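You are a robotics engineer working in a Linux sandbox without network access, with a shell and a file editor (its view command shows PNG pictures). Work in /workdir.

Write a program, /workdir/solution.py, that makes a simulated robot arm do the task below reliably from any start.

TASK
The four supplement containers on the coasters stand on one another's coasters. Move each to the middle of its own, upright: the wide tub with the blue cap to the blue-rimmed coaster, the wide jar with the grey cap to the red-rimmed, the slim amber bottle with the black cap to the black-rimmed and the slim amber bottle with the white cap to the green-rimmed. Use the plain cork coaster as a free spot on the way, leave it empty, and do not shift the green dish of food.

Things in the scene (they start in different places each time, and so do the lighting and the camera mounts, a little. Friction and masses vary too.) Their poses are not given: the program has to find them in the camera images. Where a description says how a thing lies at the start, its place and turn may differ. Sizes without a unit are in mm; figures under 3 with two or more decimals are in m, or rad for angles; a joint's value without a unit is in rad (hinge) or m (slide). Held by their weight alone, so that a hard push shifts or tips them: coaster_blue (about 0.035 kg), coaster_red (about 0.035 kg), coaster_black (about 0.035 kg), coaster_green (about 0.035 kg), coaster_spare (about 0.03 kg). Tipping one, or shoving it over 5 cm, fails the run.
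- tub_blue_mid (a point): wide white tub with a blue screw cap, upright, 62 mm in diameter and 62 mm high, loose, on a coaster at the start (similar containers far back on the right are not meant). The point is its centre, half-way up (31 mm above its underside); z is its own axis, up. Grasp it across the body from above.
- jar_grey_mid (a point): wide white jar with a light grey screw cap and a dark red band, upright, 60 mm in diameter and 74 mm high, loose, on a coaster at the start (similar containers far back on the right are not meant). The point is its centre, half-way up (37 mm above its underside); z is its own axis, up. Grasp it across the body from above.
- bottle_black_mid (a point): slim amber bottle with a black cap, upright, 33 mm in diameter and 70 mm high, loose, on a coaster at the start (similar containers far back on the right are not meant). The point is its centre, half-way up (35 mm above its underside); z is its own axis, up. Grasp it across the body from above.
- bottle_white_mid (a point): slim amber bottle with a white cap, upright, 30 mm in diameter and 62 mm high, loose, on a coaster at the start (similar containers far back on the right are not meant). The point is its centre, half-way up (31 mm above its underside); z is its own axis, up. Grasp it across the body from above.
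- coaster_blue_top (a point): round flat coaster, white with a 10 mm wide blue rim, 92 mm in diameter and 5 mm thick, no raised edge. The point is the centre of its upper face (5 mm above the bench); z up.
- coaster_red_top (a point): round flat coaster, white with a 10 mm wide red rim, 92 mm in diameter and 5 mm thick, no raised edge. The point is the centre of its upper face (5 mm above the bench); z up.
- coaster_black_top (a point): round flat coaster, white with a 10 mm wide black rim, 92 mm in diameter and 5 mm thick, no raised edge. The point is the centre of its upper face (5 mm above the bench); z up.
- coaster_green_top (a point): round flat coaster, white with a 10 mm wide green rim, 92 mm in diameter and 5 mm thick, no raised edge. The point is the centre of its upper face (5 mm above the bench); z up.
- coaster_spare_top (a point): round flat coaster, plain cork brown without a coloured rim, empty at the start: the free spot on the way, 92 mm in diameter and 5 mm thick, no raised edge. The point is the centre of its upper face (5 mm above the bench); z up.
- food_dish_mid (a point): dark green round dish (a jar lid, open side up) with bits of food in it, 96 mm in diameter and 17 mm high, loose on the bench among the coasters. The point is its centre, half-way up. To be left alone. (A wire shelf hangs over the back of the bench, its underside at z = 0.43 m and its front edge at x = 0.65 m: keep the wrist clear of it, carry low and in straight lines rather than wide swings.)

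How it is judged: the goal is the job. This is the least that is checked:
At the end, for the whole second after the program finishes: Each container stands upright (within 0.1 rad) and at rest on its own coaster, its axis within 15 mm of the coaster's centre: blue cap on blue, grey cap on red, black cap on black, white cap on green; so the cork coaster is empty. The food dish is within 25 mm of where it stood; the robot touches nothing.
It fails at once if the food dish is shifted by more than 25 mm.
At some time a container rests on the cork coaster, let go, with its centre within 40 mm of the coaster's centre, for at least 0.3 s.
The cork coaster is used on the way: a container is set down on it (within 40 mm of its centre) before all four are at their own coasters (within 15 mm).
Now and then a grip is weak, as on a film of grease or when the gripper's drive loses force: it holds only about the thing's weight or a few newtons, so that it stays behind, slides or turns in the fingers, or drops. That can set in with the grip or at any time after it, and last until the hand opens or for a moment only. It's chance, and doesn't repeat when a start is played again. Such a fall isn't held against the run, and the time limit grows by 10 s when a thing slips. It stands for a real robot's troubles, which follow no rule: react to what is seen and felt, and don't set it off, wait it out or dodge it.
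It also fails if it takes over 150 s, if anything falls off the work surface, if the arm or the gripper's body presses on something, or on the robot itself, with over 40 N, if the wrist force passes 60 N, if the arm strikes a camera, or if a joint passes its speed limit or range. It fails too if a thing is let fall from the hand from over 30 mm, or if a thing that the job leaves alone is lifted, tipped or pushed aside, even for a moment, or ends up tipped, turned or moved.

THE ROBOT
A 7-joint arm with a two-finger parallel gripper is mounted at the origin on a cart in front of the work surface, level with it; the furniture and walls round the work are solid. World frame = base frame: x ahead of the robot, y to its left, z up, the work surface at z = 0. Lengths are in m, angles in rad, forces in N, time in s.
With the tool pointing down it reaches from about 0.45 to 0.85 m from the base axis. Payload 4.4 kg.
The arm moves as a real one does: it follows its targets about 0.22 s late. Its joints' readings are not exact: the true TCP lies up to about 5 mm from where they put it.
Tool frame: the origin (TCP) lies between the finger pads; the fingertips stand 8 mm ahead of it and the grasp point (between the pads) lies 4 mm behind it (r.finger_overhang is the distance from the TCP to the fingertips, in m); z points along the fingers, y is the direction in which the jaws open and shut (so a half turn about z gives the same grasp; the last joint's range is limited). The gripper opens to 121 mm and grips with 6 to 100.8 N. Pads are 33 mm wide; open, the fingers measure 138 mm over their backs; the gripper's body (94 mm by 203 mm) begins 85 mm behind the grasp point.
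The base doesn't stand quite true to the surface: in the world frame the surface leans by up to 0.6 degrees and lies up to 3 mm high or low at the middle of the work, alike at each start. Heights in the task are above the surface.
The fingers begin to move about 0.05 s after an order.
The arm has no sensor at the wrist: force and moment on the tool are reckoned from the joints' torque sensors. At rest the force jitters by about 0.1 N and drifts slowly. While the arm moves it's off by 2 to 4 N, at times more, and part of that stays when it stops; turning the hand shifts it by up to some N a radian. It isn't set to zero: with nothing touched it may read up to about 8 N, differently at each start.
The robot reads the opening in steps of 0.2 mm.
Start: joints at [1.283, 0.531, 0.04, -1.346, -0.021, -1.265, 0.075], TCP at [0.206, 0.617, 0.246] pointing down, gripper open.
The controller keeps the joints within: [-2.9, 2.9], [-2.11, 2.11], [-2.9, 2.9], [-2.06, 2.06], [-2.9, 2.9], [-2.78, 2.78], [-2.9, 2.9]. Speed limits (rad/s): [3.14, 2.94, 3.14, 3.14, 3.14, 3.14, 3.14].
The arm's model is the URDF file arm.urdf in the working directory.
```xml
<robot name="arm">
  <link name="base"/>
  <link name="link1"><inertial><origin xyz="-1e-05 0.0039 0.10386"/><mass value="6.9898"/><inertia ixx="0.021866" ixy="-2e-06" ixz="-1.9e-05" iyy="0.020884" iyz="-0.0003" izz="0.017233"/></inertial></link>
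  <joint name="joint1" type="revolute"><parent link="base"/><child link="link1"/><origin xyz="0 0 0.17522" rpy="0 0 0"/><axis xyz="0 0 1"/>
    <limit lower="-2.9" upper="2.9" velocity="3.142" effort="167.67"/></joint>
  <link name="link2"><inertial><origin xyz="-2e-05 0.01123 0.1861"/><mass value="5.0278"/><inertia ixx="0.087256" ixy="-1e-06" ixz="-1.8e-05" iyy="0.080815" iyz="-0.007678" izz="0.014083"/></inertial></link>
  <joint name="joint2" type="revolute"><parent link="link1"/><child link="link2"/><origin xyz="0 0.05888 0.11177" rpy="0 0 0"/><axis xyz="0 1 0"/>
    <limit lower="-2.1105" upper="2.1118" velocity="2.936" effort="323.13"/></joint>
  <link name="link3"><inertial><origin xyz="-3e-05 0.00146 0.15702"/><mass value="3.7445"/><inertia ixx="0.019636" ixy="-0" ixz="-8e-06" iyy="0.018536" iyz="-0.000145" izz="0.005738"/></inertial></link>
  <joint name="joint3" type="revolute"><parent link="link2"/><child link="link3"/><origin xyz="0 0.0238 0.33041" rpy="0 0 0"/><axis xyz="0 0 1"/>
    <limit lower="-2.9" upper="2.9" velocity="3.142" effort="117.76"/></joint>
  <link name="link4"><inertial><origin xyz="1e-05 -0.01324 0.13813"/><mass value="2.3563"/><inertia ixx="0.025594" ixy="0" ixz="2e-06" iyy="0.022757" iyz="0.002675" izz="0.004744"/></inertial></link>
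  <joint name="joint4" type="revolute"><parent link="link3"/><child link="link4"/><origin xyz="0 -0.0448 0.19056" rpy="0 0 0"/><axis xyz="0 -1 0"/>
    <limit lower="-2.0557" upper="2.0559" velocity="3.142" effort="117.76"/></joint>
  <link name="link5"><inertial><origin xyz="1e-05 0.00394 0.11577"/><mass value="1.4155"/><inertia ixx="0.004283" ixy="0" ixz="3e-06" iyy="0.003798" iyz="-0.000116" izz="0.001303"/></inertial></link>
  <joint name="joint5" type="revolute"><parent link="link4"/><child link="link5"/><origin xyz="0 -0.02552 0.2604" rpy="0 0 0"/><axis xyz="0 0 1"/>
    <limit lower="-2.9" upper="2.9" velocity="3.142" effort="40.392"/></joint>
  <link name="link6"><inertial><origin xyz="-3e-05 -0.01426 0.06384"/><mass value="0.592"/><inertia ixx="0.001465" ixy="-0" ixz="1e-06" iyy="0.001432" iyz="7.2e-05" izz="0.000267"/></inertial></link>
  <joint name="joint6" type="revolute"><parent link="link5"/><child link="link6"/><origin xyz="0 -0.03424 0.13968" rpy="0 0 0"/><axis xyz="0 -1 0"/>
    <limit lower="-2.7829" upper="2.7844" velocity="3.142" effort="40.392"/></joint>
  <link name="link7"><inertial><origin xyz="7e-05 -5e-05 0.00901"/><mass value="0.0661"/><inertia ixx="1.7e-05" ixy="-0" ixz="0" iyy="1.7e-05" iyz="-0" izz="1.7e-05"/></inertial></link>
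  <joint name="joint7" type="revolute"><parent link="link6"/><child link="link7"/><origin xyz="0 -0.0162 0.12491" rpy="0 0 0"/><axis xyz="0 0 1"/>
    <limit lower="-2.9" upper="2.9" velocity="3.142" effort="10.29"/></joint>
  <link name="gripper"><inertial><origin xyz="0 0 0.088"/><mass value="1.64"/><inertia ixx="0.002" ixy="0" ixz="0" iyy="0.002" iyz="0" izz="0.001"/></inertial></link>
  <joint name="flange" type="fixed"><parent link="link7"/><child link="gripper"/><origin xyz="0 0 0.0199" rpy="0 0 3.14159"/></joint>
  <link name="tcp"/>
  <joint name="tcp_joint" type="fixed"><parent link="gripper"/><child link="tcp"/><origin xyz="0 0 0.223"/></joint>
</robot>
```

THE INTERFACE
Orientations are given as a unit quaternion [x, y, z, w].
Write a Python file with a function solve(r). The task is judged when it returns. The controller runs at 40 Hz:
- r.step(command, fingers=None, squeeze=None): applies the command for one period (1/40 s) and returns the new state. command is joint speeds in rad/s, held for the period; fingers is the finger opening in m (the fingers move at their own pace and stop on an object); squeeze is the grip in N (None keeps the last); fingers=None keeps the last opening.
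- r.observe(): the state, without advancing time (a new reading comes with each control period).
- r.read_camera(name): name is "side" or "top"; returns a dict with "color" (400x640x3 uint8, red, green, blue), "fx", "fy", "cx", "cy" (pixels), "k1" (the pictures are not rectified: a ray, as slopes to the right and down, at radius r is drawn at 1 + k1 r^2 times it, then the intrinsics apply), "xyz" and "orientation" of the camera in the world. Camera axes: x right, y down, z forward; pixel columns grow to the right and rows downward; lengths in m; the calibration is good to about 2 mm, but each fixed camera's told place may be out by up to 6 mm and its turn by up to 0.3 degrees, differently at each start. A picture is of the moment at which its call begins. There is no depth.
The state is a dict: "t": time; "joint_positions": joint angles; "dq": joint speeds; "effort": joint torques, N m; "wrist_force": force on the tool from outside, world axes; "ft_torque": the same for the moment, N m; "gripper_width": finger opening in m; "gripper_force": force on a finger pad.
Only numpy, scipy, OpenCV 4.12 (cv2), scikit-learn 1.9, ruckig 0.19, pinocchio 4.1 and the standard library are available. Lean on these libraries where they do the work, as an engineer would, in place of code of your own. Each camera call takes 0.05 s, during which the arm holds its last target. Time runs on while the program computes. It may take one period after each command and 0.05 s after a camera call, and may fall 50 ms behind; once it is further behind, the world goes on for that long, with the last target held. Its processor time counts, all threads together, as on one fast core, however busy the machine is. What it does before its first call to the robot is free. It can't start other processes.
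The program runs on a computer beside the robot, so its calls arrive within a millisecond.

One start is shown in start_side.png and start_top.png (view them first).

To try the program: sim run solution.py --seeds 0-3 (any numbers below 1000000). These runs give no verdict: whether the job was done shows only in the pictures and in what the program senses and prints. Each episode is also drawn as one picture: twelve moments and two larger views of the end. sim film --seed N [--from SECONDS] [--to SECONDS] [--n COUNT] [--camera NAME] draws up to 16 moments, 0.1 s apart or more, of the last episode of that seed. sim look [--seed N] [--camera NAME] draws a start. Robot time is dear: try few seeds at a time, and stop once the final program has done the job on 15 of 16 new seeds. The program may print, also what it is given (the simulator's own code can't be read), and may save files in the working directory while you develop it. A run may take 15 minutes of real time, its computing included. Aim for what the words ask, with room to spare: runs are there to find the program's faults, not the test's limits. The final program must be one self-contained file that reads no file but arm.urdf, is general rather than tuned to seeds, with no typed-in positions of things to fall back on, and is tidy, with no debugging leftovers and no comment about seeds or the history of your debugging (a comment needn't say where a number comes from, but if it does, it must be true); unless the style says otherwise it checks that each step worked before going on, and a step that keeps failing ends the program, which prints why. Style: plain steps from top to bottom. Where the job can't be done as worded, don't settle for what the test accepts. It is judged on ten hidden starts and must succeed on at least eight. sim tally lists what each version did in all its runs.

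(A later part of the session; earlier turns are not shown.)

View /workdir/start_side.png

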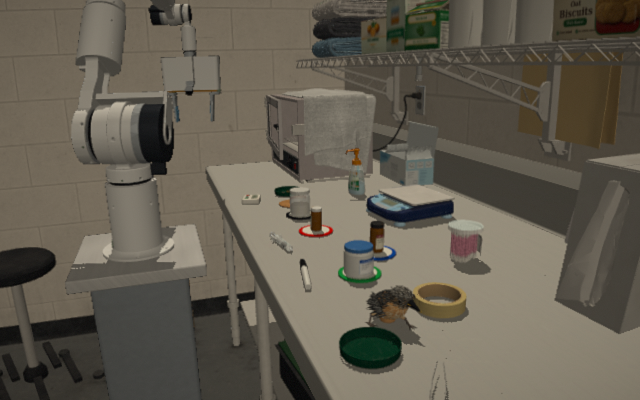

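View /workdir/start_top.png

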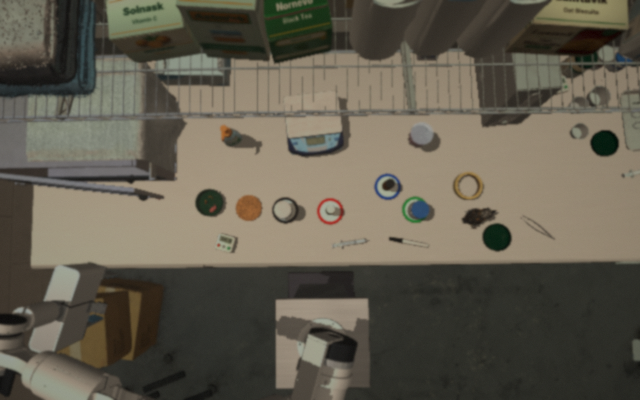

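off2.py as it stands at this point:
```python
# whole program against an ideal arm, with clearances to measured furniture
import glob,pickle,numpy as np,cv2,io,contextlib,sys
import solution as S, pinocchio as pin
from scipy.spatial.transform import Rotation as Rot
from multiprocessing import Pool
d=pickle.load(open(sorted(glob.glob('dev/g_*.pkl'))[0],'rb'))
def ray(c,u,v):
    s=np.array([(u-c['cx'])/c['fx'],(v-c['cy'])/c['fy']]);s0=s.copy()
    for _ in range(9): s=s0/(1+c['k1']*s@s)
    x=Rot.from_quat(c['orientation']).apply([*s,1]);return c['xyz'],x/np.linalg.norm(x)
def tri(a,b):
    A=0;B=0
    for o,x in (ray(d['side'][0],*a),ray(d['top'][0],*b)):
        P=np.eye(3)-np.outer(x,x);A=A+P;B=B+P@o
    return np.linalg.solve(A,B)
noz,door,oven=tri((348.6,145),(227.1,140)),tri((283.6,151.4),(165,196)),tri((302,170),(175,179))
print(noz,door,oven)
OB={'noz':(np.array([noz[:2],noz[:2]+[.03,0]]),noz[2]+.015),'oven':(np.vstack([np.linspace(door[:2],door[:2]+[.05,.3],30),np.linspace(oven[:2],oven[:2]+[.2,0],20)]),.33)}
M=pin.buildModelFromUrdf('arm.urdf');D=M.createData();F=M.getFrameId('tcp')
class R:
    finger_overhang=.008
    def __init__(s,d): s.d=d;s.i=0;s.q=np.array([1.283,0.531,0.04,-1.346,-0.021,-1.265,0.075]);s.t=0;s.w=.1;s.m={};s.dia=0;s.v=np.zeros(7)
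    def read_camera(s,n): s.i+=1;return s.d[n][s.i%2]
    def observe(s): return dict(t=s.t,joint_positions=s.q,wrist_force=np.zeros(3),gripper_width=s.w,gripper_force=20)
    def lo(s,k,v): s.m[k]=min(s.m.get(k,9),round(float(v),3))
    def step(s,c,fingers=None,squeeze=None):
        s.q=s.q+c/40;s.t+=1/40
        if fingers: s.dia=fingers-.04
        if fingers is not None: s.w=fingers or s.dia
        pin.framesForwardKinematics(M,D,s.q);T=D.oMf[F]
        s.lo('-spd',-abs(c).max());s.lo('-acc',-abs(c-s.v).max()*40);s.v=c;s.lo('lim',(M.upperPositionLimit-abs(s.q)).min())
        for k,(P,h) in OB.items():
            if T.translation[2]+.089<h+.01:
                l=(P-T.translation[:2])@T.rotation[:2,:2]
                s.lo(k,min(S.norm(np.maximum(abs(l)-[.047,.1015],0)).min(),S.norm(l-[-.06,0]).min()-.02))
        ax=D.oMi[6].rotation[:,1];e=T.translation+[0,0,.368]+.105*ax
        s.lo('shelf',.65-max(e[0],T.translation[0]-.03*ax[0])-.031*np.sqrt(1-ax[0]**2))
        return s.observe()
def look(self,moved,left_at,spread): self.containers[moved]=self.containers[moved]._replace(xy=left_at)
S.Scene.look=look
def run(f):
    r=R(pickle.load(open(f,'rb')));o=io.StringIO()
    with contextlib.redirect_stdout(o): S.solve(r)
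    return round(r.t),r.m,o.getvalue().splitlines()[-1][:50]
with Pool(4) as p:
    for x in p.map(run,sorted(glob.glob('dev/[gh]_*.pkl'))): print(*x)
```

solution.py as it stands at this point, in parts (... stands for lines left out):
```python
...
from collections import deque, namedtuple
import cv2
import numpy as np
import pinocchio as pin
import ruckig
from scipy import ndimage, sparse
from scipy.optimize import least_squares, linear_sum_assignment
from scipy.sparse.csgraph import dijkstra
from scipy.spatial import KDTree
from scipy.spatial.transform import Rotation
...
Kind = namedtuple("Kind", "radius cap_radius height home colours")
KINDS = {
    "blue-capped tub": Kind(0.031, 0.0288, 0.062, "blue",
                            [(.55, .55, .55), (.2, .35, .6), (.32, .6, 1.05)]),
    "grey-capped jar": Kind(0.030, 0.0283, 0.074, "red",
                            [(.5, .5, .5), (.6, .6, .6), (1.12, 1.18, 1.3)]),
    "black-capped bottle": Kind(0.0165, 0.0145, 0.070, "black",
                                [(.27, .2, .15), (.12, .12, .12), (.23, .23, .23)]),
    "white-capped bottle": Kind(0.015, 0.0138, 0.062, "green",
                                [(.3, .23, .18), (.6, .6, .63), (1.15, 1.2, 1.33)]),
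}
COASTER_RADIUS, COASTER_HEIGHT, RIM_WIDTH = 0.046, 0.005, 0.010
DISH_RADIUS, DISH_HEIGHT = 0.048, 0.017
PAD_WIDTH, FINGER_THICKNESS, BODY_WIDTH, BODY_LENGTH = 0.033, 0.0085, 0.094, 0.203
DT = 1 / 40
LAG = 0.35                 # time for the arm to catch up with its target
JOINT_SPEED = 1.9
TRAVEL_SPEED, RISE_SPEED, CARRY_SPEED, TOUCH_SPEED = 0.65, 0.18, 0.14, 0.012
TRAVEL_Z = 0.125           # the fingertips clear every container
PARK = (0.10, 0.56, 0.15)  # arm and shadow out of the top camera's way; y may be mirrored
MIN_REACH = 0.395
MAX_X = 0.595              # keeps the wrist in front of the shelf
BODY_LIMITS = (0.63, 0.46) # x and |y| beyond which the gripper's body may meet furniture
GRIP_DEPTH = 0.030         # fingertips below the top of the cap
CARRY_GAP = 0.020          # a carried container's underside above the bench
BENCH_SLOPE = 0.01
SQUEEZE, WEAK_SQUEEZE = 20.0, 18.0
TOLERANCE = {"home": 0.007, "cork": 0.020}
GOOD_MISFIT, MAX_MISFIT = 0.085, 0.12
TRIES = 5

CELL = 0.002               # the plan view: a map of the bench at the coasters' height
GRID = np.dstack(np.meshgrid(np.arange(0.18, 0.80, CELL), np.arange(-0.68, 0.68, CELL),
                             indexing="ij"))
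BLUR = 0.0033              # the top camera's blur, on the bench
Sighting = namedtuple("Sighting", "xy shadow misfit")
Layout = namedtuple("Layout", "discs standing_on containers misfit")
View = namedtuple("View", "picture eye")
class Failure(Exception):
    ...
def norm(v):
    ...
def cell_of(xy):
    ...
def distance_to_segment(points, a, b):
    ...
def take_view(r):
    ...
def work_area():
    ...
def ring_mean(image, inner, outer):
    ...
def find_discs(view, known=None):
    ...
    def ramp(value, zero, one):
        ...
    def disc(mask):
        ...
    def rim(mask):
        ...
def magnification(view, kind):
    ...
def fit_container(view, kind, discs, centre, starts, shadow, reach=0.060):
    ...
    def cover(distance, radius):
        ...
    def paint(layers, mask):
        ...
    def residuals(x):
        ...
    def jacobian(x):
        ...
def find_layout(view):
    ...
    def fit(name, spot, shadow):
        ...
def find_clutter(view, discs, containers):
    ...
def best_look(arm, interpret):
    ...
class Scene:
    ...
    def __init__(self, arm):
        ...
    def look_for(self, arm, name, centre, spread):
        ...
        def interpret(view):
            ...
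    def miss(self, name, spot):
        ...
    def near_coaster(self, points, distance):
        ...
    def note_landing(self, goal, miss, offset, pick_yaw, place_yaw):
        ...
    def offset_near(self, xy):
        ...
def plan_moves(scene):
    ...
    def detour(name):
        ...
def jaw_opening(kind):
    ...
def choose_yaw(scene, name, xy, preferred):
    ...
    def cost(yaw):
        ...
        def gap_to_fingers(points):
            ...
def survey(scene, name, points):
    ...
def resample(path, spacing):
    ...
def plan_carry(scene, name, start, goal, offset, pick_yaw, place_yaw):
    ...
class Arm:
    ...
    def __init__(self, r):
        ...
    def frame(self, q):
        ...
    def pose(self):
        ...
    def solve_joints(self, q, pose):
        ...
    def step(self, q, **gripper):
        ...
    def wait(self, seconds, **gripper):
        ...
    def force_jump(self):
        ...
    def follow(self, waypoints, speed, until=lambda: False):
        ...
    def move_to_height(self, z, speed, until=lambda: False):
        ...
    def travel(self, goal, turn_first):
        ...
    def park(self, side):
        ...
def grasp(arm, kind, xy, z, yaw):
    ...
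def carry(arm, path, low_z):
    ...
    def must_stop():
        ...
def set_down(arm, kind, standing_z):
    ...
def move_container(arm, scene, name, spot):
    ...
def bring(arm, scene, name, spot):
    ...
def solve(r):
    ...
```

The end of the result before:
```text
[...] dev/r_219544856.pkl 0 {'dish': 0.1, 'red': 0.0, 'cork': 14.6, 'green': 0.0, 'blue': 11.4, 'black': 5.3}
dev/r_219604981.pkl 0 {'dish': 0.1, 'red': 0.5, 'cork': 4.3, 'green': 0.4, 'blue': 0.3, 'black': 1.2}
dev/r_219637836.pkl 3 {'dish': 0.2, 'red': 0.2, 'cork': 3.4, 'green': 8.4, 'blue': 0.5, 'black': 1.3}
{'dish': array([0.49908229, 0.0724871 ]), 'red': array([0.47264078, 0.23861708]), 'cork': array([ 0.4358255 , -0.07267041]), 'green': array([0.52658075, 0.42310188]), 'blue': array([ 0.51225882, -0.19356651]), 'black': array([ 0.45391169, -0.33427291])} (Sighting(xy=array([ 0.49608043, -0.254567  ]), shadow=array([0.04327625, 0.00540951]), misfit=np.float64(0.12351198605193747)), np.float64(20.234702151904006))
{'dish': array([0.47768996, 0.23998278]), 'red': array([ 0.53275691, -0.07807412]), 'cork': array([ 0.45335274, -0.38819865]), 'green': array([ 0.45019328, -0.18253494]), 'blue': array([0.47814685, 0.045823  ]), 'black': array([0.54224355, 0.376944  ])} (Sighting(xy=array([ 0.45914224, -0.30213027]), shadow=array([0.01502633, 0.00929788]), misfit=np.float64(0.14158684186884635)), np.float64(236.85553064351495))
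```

```bash
cd /workdir; sed -i 's/0.085, 0.12$/0.085, 0.11/' solution.py; cat solution.py
python - <<'E'
s=open('harness.txt').read()
a=s.index('_look=');b=s.index('_carry=')
s=s[:a]+'''_bl=best_look
def best_look(arm,f):
    def g(v):
        o=f(v)
        if o.misfit>.08: print('    misfit %.3f at %.1f'%(o.misfit,arm.state['t']))
        return o
    return _bl(arm,g)
'''+s[b:]
open('harness.txt','w').write(s)
s=open('off2.py').read()
s=s.replace('''def look(self,moved,left_at,spread): self.containers[moved]=self.containers[moved]._replace(xy=left_at)
S.Scene.look=look''','''def look(self,arm,moved,left_at,spread): self.containers[moved]=self.containers[moved]._replace(xy=left_at)
S.Scene.look_for=look
S.GOOD_MISFIT=0 if len(sys.argv)>1 else .085''').replace("S.norm(l-[-.06,0]).min()-.02","S.norm(l-[-.08,0]).min()-.02")
open('off2.py','w').write(s)
E
OMP_NUM_THREADS=1 python off2.py | cut -c1-110;OMP_NUM_THREADS=1 python off2.py x | cut -c1-110 | grep -v done
```

```bash
cd /workdir; sed -i 's/left=4/left=3/' inject.txt; cat solution.py harness.txt inject.txt > faulty.py; sim run faulty.py --seeds 13-14 | grep -v "drawn\|down at"
```

```text
"""Move four supplement containers to their own coasters, by way of the cork coaster.

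Things are found in the top camera's picture. Each container is carried low, round
whatever stands in the way, set down by feel, and then looked at again.
"""
from collections import deque, namedtuple

import cv2
import numpy as np
import pinocchio as pin
import ruckig
from scipy import ndimage, sparse
from scipy.optimize import least_squares, linear_sum_assignment
from scipy.sparse.csgraph import dijkstra
from scipy.spatial import KDTree
from scipy.spatial.transform import Rotation

# colours: body, side of the cap and top of the cap, as multiples of the bench's colour
Kind = namedtuple("Kind", "radius cap_radius height home colours")
KINDS = {
    "blue-capped tub": Kind(0.031, 0.0288, 0.062, "blue",
                            [(.55, .55, .55), (.2, .35, .6), (.32, .6, 1.05)]),
    "grey-capped jar": Kind(0.030, 0.0283, 0.074, "red",
                            [(.5, .5, .5), (.6, .6, .6), (1.12, 1.18, 1.3)]),
    "black-capped bottle": Kind(0.0165, 0.0145, 0.070, "black",
                                [(.27, .2, .15), (.12, .12, .12), (.23, .23, .23)]),
    "white-capped bottle": Kind(0.015, 0.0138, 0.062, "green",
                                [(.3, .23, .18), (.6, .6, .63), (1.15, 1.2, 1.33)]),
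}
COASTER_RADIUS, COASTER_HEIGHT, RIM_WIDTH = 0.046, 0.005, 0.010
DISH_RADIUS, DISH_HEIGHT = 0.048, 0.017
PAD_WIDTH, FINGER_THICKNESS, BODY_WIDTH, BODY_LENGTH = 0.033, 0.0085, 0.094, 0.203

DT = 1 / 40
LAG = 0.35                 # time for the arm to catch up with its target
JOINT_SPEED = 1.9
TRAVEL_SPEED, RISE_SPEED, CARRY_SPEED, TOUCH_SPEED = 0.65, 0.18, 0.14, 0.012
TRAVEL_Z = 0.125           # the fingertips clear every container
PARK = (0.10, 0.56, 0.15)  # arm and shadow out of the top camera's way; y may be mirrored
MIN_REACH = 0.395
MAX_X = 0.595              # keeps the wrist in front of the shelf
BODY_LIMITS = (0.63, 0.46) # x and |y| beyond which the gripper's body may meet furniture
GRIP_DEPTH = 0.030         # fingertips below the top of the cap
CARRY_GAP = 0.020          # a carried container's underside above the bench
BENCH_SLOPE = 0.01
SQUEEZE, WEAK_SQUEEZE = 20.0, 18.0
TOLERANCE = {"home": 0.007, "cork": 0.020}
GOOD_MISFIT, MAX_MISFIT = 0.085, 0.11
TRIES = 5

CELL = 0.002               # the plan view: a map of the bench at the coasters' height
GRID = np.dstack(np.meshgrid(np.arange(0.18, 0.80, CELL), np.arange(-0.68, 0.68, CELL),
                             indexing="ij"))
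BLUR = 0.0033              # the top camera's blur, on the bench

Sighting = namedtuple("Sighting", "xy shadow misfit")
Layout = namedtuple("Layout", "discs standing_on containers misfit")
View = namedtuple("View", "picture eye")


class Failure(Exception):
    """A step could not be done."""


# ---------------------------------------------------------------- seeing

def norm(v):
    return np.hypot(v[..., 0], v[..., 1])


def cell_of(xy):
    return tuple(np.round((xy - GRID[0, 0]) / CELL).astype(int).T)


def distance_to_segment(points, a, b):
    along = np.clip((points - a) @ (b - a) / ((b - a) @ (b - a) + 1e-12), 0, 1)
    return norm(points - a - along[..., None] * (b - a))


def take_view(r):
    """The top camera's picture as a plan view, in multiples of the bench's colour."""
    cam = r.read_camera("top")
    image = (cam["color"].astype(np.float32) + r.read_camera("top")["color"]) / 2
    points = np.dstack([GRID, np.full(GRID.shape[:2], COASTER_HEIGHT)])
    rays = (points - cam["xyz"]) @ Rotation.from_quat(cam["orientation"]).as_matrix()
    slopes = rays[..., :2] / rays[..., 2:]
    slopes *= 1 + cam["k1"] * norm(slopes)[..., None] ** 2
    pixels = (slopes * [cam["fx"], cam["fy"]] + [cam["cx"], cam["cy"]]).astype(np.float32)
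    picture = cv2.remap(image, pixels, None, cv2.INTER_CUBIC)
    return View(picture / np.median(picture[work_area()], axis=0), cam["xyz"])


def work_area():
    return (GRID[..., 0] > 0.32) & (GRID[..., 0] < 0.66) & (abs(GRID[..., 1]) < 0.48)


def ring_mean(image, inner, outer):
    n = int(outer / CELL) + 1
    radius = np.hypot(*np.mgrid[-n:n + 1, -n:n + 1]) * CELL
    kernel = ((radius >= inner) & (radius <= outer)).astype(np.float32)
    return cv2.filter2D(image, -1, kernel / kernel.sum())


def find_discs(view, known=None):
    """Centres of those of the five coasters and the dish that show clearly, by shape and
    colour. Discs that are already `known` are only sought near where they were."""
    def ramp(value, zero, one):
        return np.clip((value - zero) / (one - zero), 0, 1).astype(np.float32)

    def disc(mask):
        return ring_mean(mask, 0, 0.045) - ring_mean(mask, 0.052, 0.058)

    def rim(mask):
        return (ring_mean(mask, 0.038, 0.044) - 0.5 * ring_mean(mask, 0.050, 0.056)
                - 0.25 * ring_mean(mask, 0, 0.030))

    red, green, blue = cv2.split(view.picture)
    total = red + green + blue + 0.1
    brightest = np.maximum(np.maximum(red, green), blue)
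    greenish = ramp((green - np.maximum(red, blue)) / total, 0.02, 0.07)
    brownish = ramp((red - blue) / total, 0.08, 0.16) * ramp((green - blue) / total, 0, 0.04)
    neutral = ramp(brightest - np.minimum(np.minimum(red, green), blue), 0.25, 0.12)
    dark_line = ramp(brightest / (ndimage.grey_closing(brightest, 11) + 0.01), 0.8, 0.55)
    scores = {
        "dish": disc(greenish * ramp(brightest, 0.75, 0.5)),
        "red": rim(ramp((red - np.maximum(green, blue)) / total, 0.08, 0.22)),
        "cork": disc(brownish),
        "green": rim(greenish),
        "blue": rim(ramp((blue - np.maximum(red, green)) / total, 0.04, 0.14)),
        "black": rim(dark_line * neutral) - ring_mean(brownish, 0.038, 0.052),
    }
    free, centres = work_area(), {}
    for name, score in scores.items():
        score = score * (free & (norm(GRID - known[name]) < 0.06) if known else free)
        if score.max() > 0.35:
            distance = norm(GRID - GRID[np.unravel_index(score.argmax(), score.shape)])
            weights = np.maximum(score - 0.8 * score.max(), 0) * (distance < 0.012)
            centres[name] = np.tensordot(weights, GRID) / weights.sum()
            free &= distance > 0.085
    return centres


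def magnification(view, kind):
    """How much further from the camera's foot a cap is drawn than it stands."""
    above = view.eye[2] - COASTER_HEIGHT
    return above / (above - kind.height)


def fit_container(view, kind, discs, centre, starts, shadow, reach=0.060):
    """Draw an upright container, its shadow and the discs near it, and move the container
    until the drawing matches the picture within `reach` of `centre`."""
    i, j = cell_of(centre)
    n = int(reach / CELL) + 3
    window = np.s_[max(i - n, 0):i + n, max(j - n, 0):j + n]
    points = GRID[window]
    used = (norm(points - centre) < reach) & (np.indices(points.shape[:2]).sum(0) % 2 == 0)
    seen = view.picture[window][used]
    scale, foot = magnification(view, kind), view.eye[:2]

    def cover(distance, radius):
        return np.clip(0.5 + (radius - distance) / CELL, 0, 1)

    def paint(layers, mask):
        return [layer * (1 - mask) for layer in layers] + [mask]

    ground = [np.ones(points.shape[:2])]
    for xy in discs.values():
        if norm(xy - centre) < reach + COASTER_RADIUS:
            ground = paint(ground, cover(norm(points - xy), COASTER_RADIUS))
            ground = paint(ground, cover(norm(points - xy), COASTER_RADIUS - RIM_WIDTH))
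    usual = np.vstack([np.ones((len(ground), 3)), kind.colours])
    trust = np.r_[np.full(len(ground), 0.1), 3, 4, 3][:, None]

    def residuals(x):
        base, shade, dimming = x[:2], x[2:4], x[4]
        lean = (base - foot) * (scale - 1)
        light = 1 - dimming * cover(distance_to_segment(points, base, base + shade), kind.radius)
        layers = [layer * light for layer in ground]
        for low, high, radius in ((0, 0.82, kind.radius), (0.85, 1, kind.cap_radius * scale),
                                  (1, 1, kind.cap_radius * scale)):
            axis = distance_to_segment(points, base + low * lean, base + high * lean)
            layers = paint(layers, cover(axis, radius))
        shares = cv2.GaussianBlur(np.dstack(layers).astype(np.float32), (0, 0), BLUR / CELL)[used]
        a, b = np.vstack([shares, np.diagflat(trust)]), np.vstack([seen, trust * usual])
        colours = np.linalg.solve(a.T @ a, a.T @ b)
        return np.r_[(a @ colours - b).ravel(), 3 * shade, 3 * (dimming - 0.4)]

    def jacobian(x):
        here = residuals(x)
        return np.column_stack([(residuals(x + step) - here) / step.sum()
                                for step in np.diag([3e-4] * 4 + [0.01])])

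    guess = min((np.r_[xy, shadow, 0.4] for xy in starts), key=lambda x: np.sum(residuals(x) ** 2))
    fit = least_squares(residuals, guess, jacobian, x_scale=[0.003, 0.003, 0.01, 0.01, 0.1],
                        ftol=1e-3, max_nfev=15)
    errors = fit.fun[:seen.size].reshape(-1, 3)
    cap = foot + (fit.x[:2] - foot) * scale
    near = distance_to_segment(points[used], fit.x[:2], cap) < kind.radius + 0.012
    misfit = np.sqrt(np.mean(errors[near] ** 2)) if near.any() else np.inf
    return Sighting(fit.x[:2], fit.x[2:4], misfit), fit.cost


def find_layout(view):
    """The discs, which container stands on which rimmed coaster, and exactly where."""
    discs = find_discs(view)
    if len(discs) < 6:
        return Layout(discs, {}, {}, np.inf)
    names, spots = list(KINDS), [kind.home for kind in KINDS.values()]

    def fit(name, spot, shadow):
        return fit_container(view, KINDS[name], discs, discs[spot], [discs[spot]], shadow)

    costs = [[fit(name, spot, (0.005, 0))[1] for spot in spots] for name in names]
    standing_on, containers = {}, {}
    for i, j in zip(*linear_sum_assignment(costs)):
        fits = [fit(names[i], spots[j], shadow)
                for shadow in ((0.015, 0), (-0.015, 0), (0, 0.015), (0, -0.015))]
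        standing_on[names[i]], containers[names[i]] = spots[j], min(fits, key=lambda f: f[1])[0]
    return Layout(discs, standing_on, containers, max(seen.misfit for seen in containers.values()))


def find_clutter(view, discs, containers):
    """Mask of whatever is not bench, coaster, dish, container or a container's shadow."""
    grey = view.picture.mean(-1)
    thin = abs(grey - cv2.medianBlur(np.clip(100 * grey, 0, 255).astype(np.uint8), 21) / 100) > 0.12
    clutter = thin | (abs(view.picture - 1).max(-1) > 0.35)
    for name, xy in discs.items():
        clutter &= norm(GRID - xy) > (DISH_RADIUS + 0.016 if name == "dish" else COASTER_RADIUS + 0.007)
    for name, seen in containers.items():
        kind = KINDS[name]
        cap = view.eye[:2] + (seen.xy - view.eye[:2]) * magnification(view, kind)
        clutter &= distance_to_segment(GRID, seen.xy, cap) > kind.radius + 0.009
        shaded = distance_to_segment(GRID, seen.xy, seen.xy + 2 * seen.shadow) < kind.radius + 0.012
        clutter &= ~(shaded & (grey > 0.3))
    return ndimage.binary_opening(clutter, iterations=2)


def best_look(arm, interpret):
    """A view and what `interpret` makes of it. If that fits poorly, as under the
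    arm's shadow, look again with the arm on the other side and keep the better."""
    view = take_view(arm.r)
    looks = [(view, interpret(view))]
    if looks[0][1].misfit > GOOD_MISFIT:
        arm.park(side=-arm.pose()[1])
        view = take_view(arm.r)
        looks.append((view, interpret(view)))
    return min(looks, key=lambda look: look[1].misfit)


class Scene:
    """What the top camera has shown, and the offset between its frame and the arm's."""

    def __init__(self, arm):
        view, layout = best_look(arm, find_layout)
        if layout.misfit > MAX_MISFIT:
            raise Failure("cannot make out the dish, five coasters and four containers on them; "
                          f"discs found: {', '.join(layout.discs)}")
        self.discs, self.started_on, self.containers, _ = layout
        self.dish_at_start = self.discs["dish"]
        self.clutter = find_clutter(view, self.discs, self.containers)
        self.clutter_distance = ndimage.distance_transform_edt(~self.clutter) * CELL
        self.landings = []

    def look_for(self, arm, name, centre, spread):
        """Find the discs again, and the container standing up to `spread` from `centre`."""
        steps = np.arange(-(spread // 0.01), spread // 0.01 + 1) * 0.01
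        starts = [centre + (dx, dy) for dx in steps for dy in steps if np.hypot(dx, dy) <= spread]

        def interpret(view):
            self.discs.update(find_discs(view, self.discs))
            return fit_container(view, KINDS[name], self.discs, centre, starts,
                                 self.containers[name].shadow, max(0.060, 0.050 + spread))[0]

        _, sighting = best_look(arm, interpret)
        if norm(self.discs["dish"] - self.dish_at_start) > 0.015:
            raise Failure("the food dish has been shifted")
        if sighting.misfit > MAX_MISFIT:
            raise Failure(f"the {name} is not standing where it was left; it may have fallen over")
        self.containers[name] = sighting

    def miss(self, name, spot):
        return norm(self.containers[name].xy - self.discs[spot])

    def near_coaster(self, points, distance):
        return np.any([norm(points - xy) < distance for name, xy in self.discs.items()
                       if name != "dish"], axis=0)

    def note_landing(self, goal, miss, offset, pick_yaw, place_yaw):
        """Each landing gives two equations for the offset. The jaws centre a container across
        the pads but not along them, so the error along the pads is carried to the goal."""
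        pads = [(np.cos(yaw), np.sin(yaw)) for yaw in (place_yaw, pick_yaw)]
        effect = np.eye(2) - np.outer(*pads)
        self.landings.append((goal, np.c_[effect, miss + effect @ offset]))

    def offset_near(self, xy):
        """Camera position minus arm position, going mostly by the landings nearby."""
        rows = np.vstack([np.c_[0.3 * np.eye(2), np.zeros(2)]]
                         + [(0.7 + 1.5 * np.exp(-norm(xy - goal) / 0.12)) * equations
                            for goal, equations in self.landings])
        return np.linalg.lstsq(rows[:, :2], rows[:, 2], rcond=None)[0]


# ---------------------------------------------------------------- planning

def plan_moves(scene):
    """(container, coaster) pairs. Each ring of swapped containers is opened by
    moving the one with the smallest detour to the cork coaster."""
    on, moves = dict(scene.started_on), []

    def detour(name):
        start, cork, home = (scene.discs[s] for s in (on[name], "cork", KINDS[name].home))
        return norm(start - cork) + norm(cork - home) - norm(start - home)

    while wrong := [name for name in on if on[name] != KINDS[name].home]:
        ready = [name for name in wrong if KINDS[name].home not in on.values()]
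        name = ready[0] if ready else min(wrong, key=detour)
        on[name] = KINDS[name].home if ready else "cork"
< truncated lines 318-387 >
...rs=True)[1]
    route = [first]
    while route[-1] != last:
        route.append(towards_goal[route[-1]])
    path = resample(np.vstack([start, nodes[route[1:-1]], goal]), 0.003)
    path = np.vstack([start, ndimage.gaussian_filter1d(path, 3, axis=0, mode="nearest"), goal])
    path = resample(path, 0.003)

    _, height = survey(scene, name, path)
    height = ndimage.uniform_filter1d(ndimage.maximum_filter1d(height, 5), 5)
    height += BENCH_SLOPE * norm(path - start)
    # On the way the jaws face along the row, so that a container that slips is kept upright.
    fade = np.clip(1 - np.arange(len(path)) / min(50, len(path) - 1), 0, 1)
    return np.c_[path, height, pick_yaw * fade + place_yaw * fade[::-1]]


# ---------------------------------------------------------------- moving

class Arm:
    """Moves the downward-pointing hand along paths whose rows are x, y, z, yaw."""

    def __init__(self, r):
        self.r = r
        self.model = pin.buildModelFromUrdf("arm.urdf")
        self.data = self.model.createData()
        self.tcp = self.model.getFrameId("tcp")
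        self.state = r.observe()
        self.target = np.array(self.state["joint_positions"])
        self.forces = deque([self.state["wrist_force"]] * 12, maxlen=12)

    def frame(self, q):
        pin.framesForwardKinematics(self.model, self.data, q)
        return self.data.oMf[self.tcp]

    def pose(self):
        frame = self.frame(self.target)
        return np.r_[frame.translation, np.arctan2(frame.rotation[1, 0], frame.rotation[0, 0])]

    def solve_joints(self, q, pose):
        """The elbow swings left to reach close in, and right to turn the wrist's
        housing away from the shelf further out."""
        swing = np.interp(norm(pose), [0.39, 0.50, 0.56, 0.66], [-1.25, -0.4, 0, 0.7])
        q, others = q.copy(), [0, 1, 3, 4, 5, 6]
        q[2] += np.clip(swing - q[2], -0.05, 0.05)
        rotation = pin.rpy.rpyToMatrix(np.pi, 0, pose[3])
        for _ in range(4):
            frame = self.frame(q)
            error = np.r_[pose[:3] - frame.translation, pin.log3(rotation @ frame.rotation.T)]
            jacobian = pin.computeFrameJacobian(self.model, self.data, q, self.tcp,
                                                pin.LOCAL_WORLD_ALIGNED)
            q[others] += np.linalg.solve(jacobian[:, others], error)
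        if abs(error).max() > 1e-3 or np.any(abs(q) > self.model.upperPositionLimit - 0.01):
            raise Failure(f"the arm cannot reach {pose[:3].round(3)}")
        return q

    def step(self, q, **gripper):
        self.state = self.r.step((q - self.target) / DT, **gripper)
        self.target = q
        self.forces.append(self.state["wrist_force"])

    def wait(self, seconds, **gripper):
        for _ in range(round(seconds / DT)):
            self.step(self.target, **gripper)

    def force_jump(self):
        """The change in wrist force over the last few periods, which is free of drift."""
        return self.forces[-1] - np.median(list(self.forces)[:8], axis=0)

    def follow(self, waypoints, speed, until=lambda: False):
        """Returns whether the end was reached; stops early once `until()` is true."""
        metric = np.array([1, 1, 1, 0.1])
        path = resample(np.vstack([self.pose(), waypoints]) * metric, 0.004) / metric
        joints = [self.target]
        for pose in path[1:]:
            joints.append(self.solve_joints(joints[-1], pose))
        joints = np.array(joints)
        durations = np.maximum(np.linalg.norm(np.diff(path[:, :3], axis=0), axis=1) / speed,
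                               abs(np.diff(joints, axis=0)).max(axis=1) / JOINT_SPEED)
        clock = np.r_[0, np.cumsum(ndimage.uniform_filter1d(durations, 9) + 1e-6)]

        request, progress = ruckig.InputParameter(1), ruckig.Trajectory(1)
        request.target_position = [clock[-1]]
        request.max_velocity, request.max_acceleration, request.max_jerk = [1], [3.5], [30]
        ruckig.Ruckig(1).calculate(request, progress)
        ticks = np.clip(np.arange(-2 * DT, progress.duration + 3 * DT, DT), 0, progress.duration)
        along = [progress.at_time(t)[0][0] for t in ticks]
        targets = np.column_stack([np.interp(along, clock, column) for column in joints.T])
        for q in ndimage.gaussian_filter1d(targets, 2, axis=0, mode="nearest"):
            self.step(q)
            if until():
                return False
        return True

    def move_to_height(self, z, speed, until=lambda: False):
        x, y, _, yaw = self.pose()
        return self.follow([(x, y, z, yaw)], speed, until)

    def travel(self, goal, turn_first):
        """Go above the containers in two straight legs, bent round the base where they
        have to be and clear of the bench's ends. The hand turns on one of the legs."""
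        start = self.pose()
        middle = np.r_[(start[:3] + goal[:3]) / 2, goal[3] if turn_first else start[3]]
        middle[:2] = max(middle[0], 0.30), np.clip(middle[1], -0.33, 0.33)
        path = np.vstack([np.linspace(start, middle, 20), np.linspace(middle, goal, 20)[1:]])
        least = np.minimum(0.47, np.linspace(norm(start), norm(goal), len(path)))
        path[:, :2] *= np.maximum(1, least / norm(path))[:, None]
        self.follow(path, TRAVEL_SPEED)

    def park(self, side):
        """Go out of the camera's way, to the left if `side` is positive."""
        x, y, z = PARK
        self.travel(np.array([x, np.copysign(y, side), z, 0]), turn_first=False)
        self.wait(LAG)


# ---------------------------------------------------------------- the steps of one move

def grasp(arm, kind, xy, z, yaw):
    """Come down over the container and close. Returns whether it is firmly held."""
    arm.wait(DT, fingers=jaw_opening(kind), squeeze=SQUEEZE)
    arm.travel(np.r_[xy, TRAVEL_Z, yaw], turn_first=True)
    if not arm.move_to_height(z, 0.10, until=lambda: arm.force_jump()[2] > 12):
        return False
    arm.wait(LAG)
    for _ in range(2):
        arm.wait(0.7, fingers=0.0)
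        if (abs(arm.state["gripper_width"] - 2 * kind.radius) < 0.006
                and arm.state["gripper_force"] > WEAK_SQUEEZE):
            return True
        print(f"weak or wrong grip: {arm.state['gripper_force']:.1f} N "
              f"at {1000 * arm.state['gripper_width']:.1f} mm")
        arm.wait(0.4, fingers=jaw_opening(kind))
    return False


def carry(arm, path, low_z):
    """Lift the container and take it along the path. Returns whether the grip held.

    The containers narrow towards their caps, so a slide shows in the jaws' opening.
    After a slip the hand stops as soon as there is free ground below it."""
    width, slipped = arm.state["gripper_width"], False

    def must_stop():
        nonlocal slipped
        slipped |= (abs(arm.state["gripper_width"] - width) > 0.0003
                    or arm.state["gripper_force"] < WEAK_SQUEEZE
                    or np.linalg.norm(arm.force_jump()) > 15)
        return slipped and arm.pose()[2] < low_z + 0.010

    arm.move_to_height(low_z, RISE_SPEED)
    arm.wait(LAG)
    if not must_stop():
        arm.follow(path, CARRY_SPEED, must_stop)
    return not slipped


def set_down(arm, kind, standing_z):
    """Lower the container until the wrist feels it stand, and let go."""
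    arm.move_to_height(min(arm.pose()[2], standing_z + CARRY_GAP), RISE_SPEED)
    if arm.state["gripper_width"] > kind.radius:
        arm.move_to_height(standing_z - 0.012, TOUCH_SPEED, until=lambda: arm.force_jump()[2] > 5)
    arm.wait(0.4, fingers=jaw_opening(kind))


def move_container(arm, scene, name, spot):
    """One attempt at moving the container to the coaster, ending with a fresh look."""
    kind, start, goal = KINDS[name], scene.containers[name].xy, scene.discs[spot]
    standing_z = kind.height - GRIP_DEPTH + arm.r.finger_overhang  # of the TCP, on bare bench
    on_coaster = scene.near_coaster(start, COASTER_RADIUS)

    # A quarter turn in the first move reveals the camera's offset in both directions.
    pick_yaw = choose_yaw(scene, name, start, 0 if scene.landings else np.pi / 2)
    place_yaw = choose_yaw(scene, name, goal, 0)
    offset = scene.offset_near(goal)
    path = plan_carry(scene, name, start, goal, offset, pick_yaw, place_yaw)
    path += np.r_[-offset, standing_z, 0]

    held = grasp(arm, kind, path[0, :2], standing_z + on_coaster * COASTER_HEIGHT, pick_yaw)
    if held:
        held = carry(arm, path, standing_z + CARRY_GAP)
        set_down(arm, kind, standing_z)
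        if not held:
            print(f"the {name} slipped in the fingers and was put down")
    else:
        print(f"no firm grip on the {name}")
    left_at = arm.pose()[:2] + offset
    arm.move_to_height(max(TRAVEL_Z, arm.pose()[2]), RISE_SPEED)
    arm.park(side=left_at[1])

    scene.look_for(arm, name, left_at, 0.015 if held else 0.055)
    miss = scene.containers[name].xy - goal
    if held and norm(miss) < 0.025:
        scene.note_landing(goal, miss, offset, pick_yaw, place_yaw)
    print(f"{arm.state['t']:.0f} s: the {name} is {1000 * scene.miss(name, spot):.1f} mm "
          f"from the middle of the {spot} coaster")


def bring(arm, scene, name, spot):
    """Move the container until it is seen standing in the middle of the coaster."""
    scene.look_for(arm, name, scene.containers[name].xy, 0.015)
    tries = 0
    while scene.miss(name, spot) > TOLERANCE["cork" if spot == "cork" else "home"]:
        if tries == TRIES:
            raise Failure(f"the {name} is not on the middle of the {spot} coaster after {TRIES} tries")
        move_container(arm, scene, name, spot)
        tries += 1


def solve(r):
    try:
        arm = Arm(r)

        # 1. Find the coasters, the dish and the containers.
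        scene = Scene(arm)

        # 2. Swap the containers round, by way of the cork coaster.
        for name, spot in plan_moves(scene):
            bring(arm, scene, name, spot)

        # 3. Look at each once more, and put right any that is off centre.
        for name, kind in KINDS.items():
            bring(arm, scene, name, kind.home)

        misses = [f"{kind.home} {1000 * scene.miss(name, kind.home):.1f}" for name, kind in KINDS.items()]
        print("done; mm from the middle:", ", ".join(misses))
    except Failure as failure:
        print("stopped:", failure)
[0.67207224 0.30682359 0.14258997] [0.49874943 0.51348678 0.10062255] [0.56482928 0.50929038 0.02584212]
101 {'-spd': -1.921, '-acc': -29.446, 'lim': 0.124, 'oven': 0.093, 'shelf': 0.046, 'noz': 0.103} done; mm from
73 {'-spd': -1.905, '-acc': -28.938, 'lim': 0.122, 'oven': 0.136, 'shelf': 0.055, 'noz': 0.126} done; mm from 
86 {'-spd': -1.907, '-acc': -29.277, 'lim': 0.075, 'oven': 0.071, 'shelf': 0.054, 'noz': 0.1} done; mm from th
77 {'-spd': -1.914, '-acc': -29.498, 'lim': 0.115, 'oven': 0.045, 'shelf': 0.018, 'noz': 0.069} done; mm from 
74 {'-spd': -1.917, '-acc': -29.761, 'lim': 0.161, 'oven': 0.083, 'shelf': 0.035, 'noz': 0.04} done; mm from t
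92 {'-spd': -1.915, '-acc': -29.602, 'lim': 0.103, 'oven': 0.088, 'shelf': 0.024, 'noz': 0.09} done; mm from t
75 {'-spd': -1.914, '-acc': -29.386, 'lim': 0.136, 'oven': 0.056, 'shelf': 0.062, 'noz': 0.077} done; mm from 
79 {'-spd': -1.915, '-acc': -28.767, 'lim': 0.168, 'oven': 0.035, 'shelf': 0.015, 'noz': 0.067} done; mm from 
80 {'-spd': -1.908, '-acc': -29.476, 'lim': 0.133, 'oven': 0.044, 'shelf': 0.023, 'noz': 0.107} done; mm from 
95 {'-spd': -1.913, '-acc': -29.579, 'lim': 0.102, 'oven': 0.047, 'shelf': 0.02, 'noz': 0.039} done; mm from t
95 {'-spd': -1.919, '-acc': -29.816, 'lim': 0.161, 'oven': 0.079, 'shelf': 0.034, 'noz': 0.066} done; mm from 
93 {'-spd': -1.914, '-acc': -29.516, 'lim': 0.067, 'oven': 0.05, 'shelf': 0.026, 'noz': 0.048} done; mm from t
99 {'-spd': -1.914, '-acc': -29.277, 'lim': 0.149, 'oven': 0.044, 'shelf': 0.023, 'noz': 0.079} done; mm from 
90 {'-spd': -1.912, '-acc': -29.006, 'lim': 0.075, 'oven': 0.039, 'shelf': 0.076, 'noz': 0.057} done; mm from 
98 {'-spd': -1.92, '-acc': -29.496, 'lim': 0.068, 'oven': 0.031, 'shelf': 0.019, 'noz': 0.037} done; mm from t
91 {'-spd': -1.905, '-acc': -29.063, 'lim': 0.133, 'oven': 0.047, 'shelf': 0.013, 'noz': 0.031} done; mm from 
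77 {'-spd': -1.916, '-acc': -29.89, 'lim': 0.083, 'oven': 0.062, 'shelf': 0.04, 'noz': 0.067} done; mm from th
100 {'-spd': -1.915, '-acc': -29.69, 'lim': 0.127, 'oven': 0.098, 'shelf': 0.023, 'noz': 0.068} done; mm from 
93 {'-spd': -1.917, '-acc': -29.89, 'lim': 0.074, 'oven': 0.03, 'shelf': 0.042, 'noz': 0.079} done; mm from th
79 {'-spd': -1.92, '-acc': -29.588, 'lim': 0.068, 'oven': 0.082, 'shelf': 0.021, 'noz': 0.045} done; mm from t
77 {'-spd': -1.914, '-acc': -29.262, 'lim': 0.068, 'oven': 0.057, 'shelf': 0.039, 'noz': 0.107} done; mm from 
97 {'-spd': -1.914, '-acc': -29.37, 'lim': 0.101, 'oven': 0.034, 'shelf': 0.021, 'noz': 0.048} done; mm from t
85 {'-spd': -1.906, '-acc': -29.533, 'lim': 0.13, 'oven': 0.089, 'shelf': 0.059, 'noz': 0.077} done; mm from t
75 {'-spd': -1.921, '-acc': -28.882, 'lim': 0.107, 'oven': 0.133, 'shelf': 0.035, 'noz': 0.091} done; mm from 
87 {'-spd': -1.92, '-acc': -29.447, 'lim': 0.119, 'oven': 0.123, 'shelf': 0.046, 'noz': 0.113} done; mm from t
97 {'-spd': -1.92, '-acc': -29.424, 'lim': 0.076, 'oven': 0.082, 'shelf': 0.106, 'noz': 0.106} done; mm from t
72 {'-spd': -1.909, '-acc': -29.874, 'lim': 0.091, 'oven': 0.104, 'shelf': 0.042, 'noz': 0.092} done; mm from 
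76 {'-spd': -1.913, '-acc': -29.674, 'lim': 0.076, 'oven': 0.056, 'shelf': 0.064, 'noz': 0.06} done; mm from t
78 {'-spd': -1.914, '-acc': -29.226, 'lim': 0.081, 'oven': 0.069, 'shelf': 0.084, 'noz': 0.072} done; mm from 
90 {'-spd': -1.914, '-acc': -29.469, 'lim': 0.106, 'oven': 0.037, 'shelf': 0.022, 'noz': 0.058} done; mm from 
95 {'-spd': -1.92, '-acc': -29.575, 'lim': 0.13, 'oven': 0.068, 'shelf': 0.031, 'noz': 0.076} done; mm from th
100 {'-spd': -1.91, '-acc': -29.415, 'lim': 0.076, 'oven': 0.015, 'shelf': 0.05, 'noz': 0.067} done; mm from t
77 {'-spd': -1.911, '-acc': -29.665, 'lim': 0.079, 'oven': 0.055, 'shelf': 0.071, 'noz': 0.143} done; mm from 
76 {'-spd': -1.931, '-acc': -29.445, 'lim': 0.116, 'oven': 0.079, 'shelf': 0.013, 'noz': 0.031} done; mm from 
78 {'-spd': -1.904, '-acc': -29.538, 'lim': 0.069, 'oven': 0.06, 'shelf': 0.025, 'noz': 0.043} done; mm from t
94 {'-spd': -1.92, '-acc': -28.994, 'lim': 0.143, 'oven': 0.078, 'shelf': 0.028, 'noz': 0.069} done; mm from t
75 {'-spd': -1.921, '-acc': -29.889, 'lim': 0.087, 'oven': 0.127, 'shelf': 0.022, 'noz': 0.163} done; mm from 
96 {'-spd': -1.921, '-acc': -29.641, 'lim': 0.15, 'oven': 0.073, 'shelf': 0.032, 'noz': 0.052} done; mm from t
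78 {'-spd': -1.921, '-acc': -29.428, 'lim': 0.163, 'oven': 0.088, 'shelf': 0.035, 'noz': 0.053} done; mm from 
77 {'-spd': -1.909, '-acc': -29.721, 'lim': 0.075, 'oven': 0.131, 'shelf': 0.046, 'noz': 0.129} done; mm from 
[0.67207224 0.30682359 0.14258997] [0.49874943 0.51348678 0.10062255] [0.56482928 0.50929038 0.02584212]
```

```text
seed 13: ran (126.5 s, 7.2 s of it while the program computed)
  peaks (forces smoothed over 0.04 s; joint_speed as a share of its limit): {'wrist_N': 18.32, 'joint_speed': 0.6}
  printed:
      INJECT loose 9.4
        carry t=7.8-9.5 w0 59.7 dw 0.0..1.0 gf>=0.0 zmax 2
    the blue-capped tub slipped in the fingers and was put down
    16 s: the blue-capped tub is 183.0 mm from the middle of the cork coaster
      INJECT drop 23.4
        carry t=21.1-23.5 w0 60.5 dw 0.0..1.1 gf>=0.0 zmax 2
    the blue-capped tub slipped in the fingers and was put down
    30 s: the blue-capped tub is 55.5 mm from the middle of the cork coaster
        carry t=35.4-37.7 w0 60.8 dw 0.0..0.0 gf>=20.0 zmax 1
    43 s: the blue-capped tub is 3.4 mm from the middle of the cork coaster
      INJECT loose 49.6
        carry t=47.6-49.7 w0 31.7 dw 0.0..1.0 gf>=0.0 zmax 1
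    the black-capped bottle slipped in the fingers and was put down
    54 s: the black-capped bottle is 26.7 mm from the middle of the black coaster
        carry t=58.5-60.1 w0 31.5 dw 0.0..0.0 gf>=19.9 zmax 0
    65 s: the black-capped bottle is 1.6 mm from the middle of the black coaster
        carry t=70.1-72.5 w0 60.6 dw 0.0..0.0 gf>=20.0 zmax 1
    78 s: the blue-capped tub is 2.6 mm from the middle of the blue coaster
        carry t=83.8-89.3 w0 58.4 dw 0.0..0.0 gf>=20.0 zmax 5
    95 s: the grey-capped jar is 0.9 mm from the middle of the cork coaster
        carry t=100.5-103.4 w0 28.6 dw 0.0..0.0 gf>=20.0 zmax 2
    110 s: the white-capped bottle is 5.9 mm from the middle of the green coaster
        carry t=114.6-118.6 w0 58.4 dw 0.0..0.0 gf>=20.0 zmax 3
    124 s: the grey-capped jar is 5.5 mm from the middle of the red coaster
    done; mm from the middle: blue 2.6, red 5.5, black 1.6, green 5.9
    dev/r_220060153.pkl
seed 14: ran (147.57 s, 7.52 s of it while the program computed)
  peaks (forces smoothed over 0.04 s; joint_speed as a share of its limit): {'wrist_N': 18.68, 'joint_speed': 0.61}
  printed:
      INJECT moment 9.5
        carry t=7.3-8.5 w0 57.4 dw -0.6..0.0 gf>=16.0 zmax 2
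    the grey-capped jar slipped in the fingers and was put down
    13 s: the grey-capped jar is 200.6 mm from the middle of the cork coaster
      INJECT loose 20.6
        carry t=17.9-20.6 w0 57.1 dw 0.0..1.1 gf>=0.8 zmax 2
    the grey-capped jar slipped in the fingers and was put down
    28 s: the grey-capped jar is 8.8 mm from the middle of the cork coaster
        carry t=33.2-35.8 w0 29.0 dw 0.0..0.0 gf>=20.0 zmax 1
    41 s: the white-capped bottle is 12.2 mm from the middle of the green coaster
        carry t=45.4-46.9 w0 29.0 dw 0.0..0.0 gf>=20.0 zmax 0
    52 s: the white-capped bottle is 0.6 mm from the middle of the green coaster
      INJECT drop 59.4
        carry t=56.9-59.5 w0 57.4 dw 0.0..1.1 gf>=0.0 zmax 3
    the grey-capped jar slipped in the fingers and was put down
    66 s: the grey-capped jar is 132.5 mm from the middle of the red coaster
    weak or wrong grip: 3.4 N at 57.8 mm
        carry t=72.2-74.6 w0 57.3 dw -0.2..0.0 gf>=20.0 zmax 1
    80 s: the grey-capped jar is 2.6 mm from the middle of the red coaster
        carry t=85.7-94.3 w0 60.6 dw 0.0..0.0 gf>=20.0 zmax 68
    101 s: the blue-capped tub is 9.4 mm from the middle of the cork coaster
        carry t=105.5-109.6 w0 31.5 dw 0.0..0.0 gf>=20.0 zmax 3
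    115 s: the black-capped bottle is 11.6 mm from the middle of the black coaster
        carry t=120.2-122.5 w0 32.2 dw 0.0..0.0 gf>=19.9 zmax 0
    128 s: the black-capped bottle is 4.4 mm from the middle of the black coaster
        carry t=133.8-139.3 w0 59.7 dw 0.0..0.0 gf>=20.0 zmax 64
    145 s: the blue-capped tub is 2.8 mm from the middle of the blue coaster
    done; mm from the middle: blue 2.8, red 2.6, black 4.4, green 0.6
    dev/r_220073595.pkl
2 run
```

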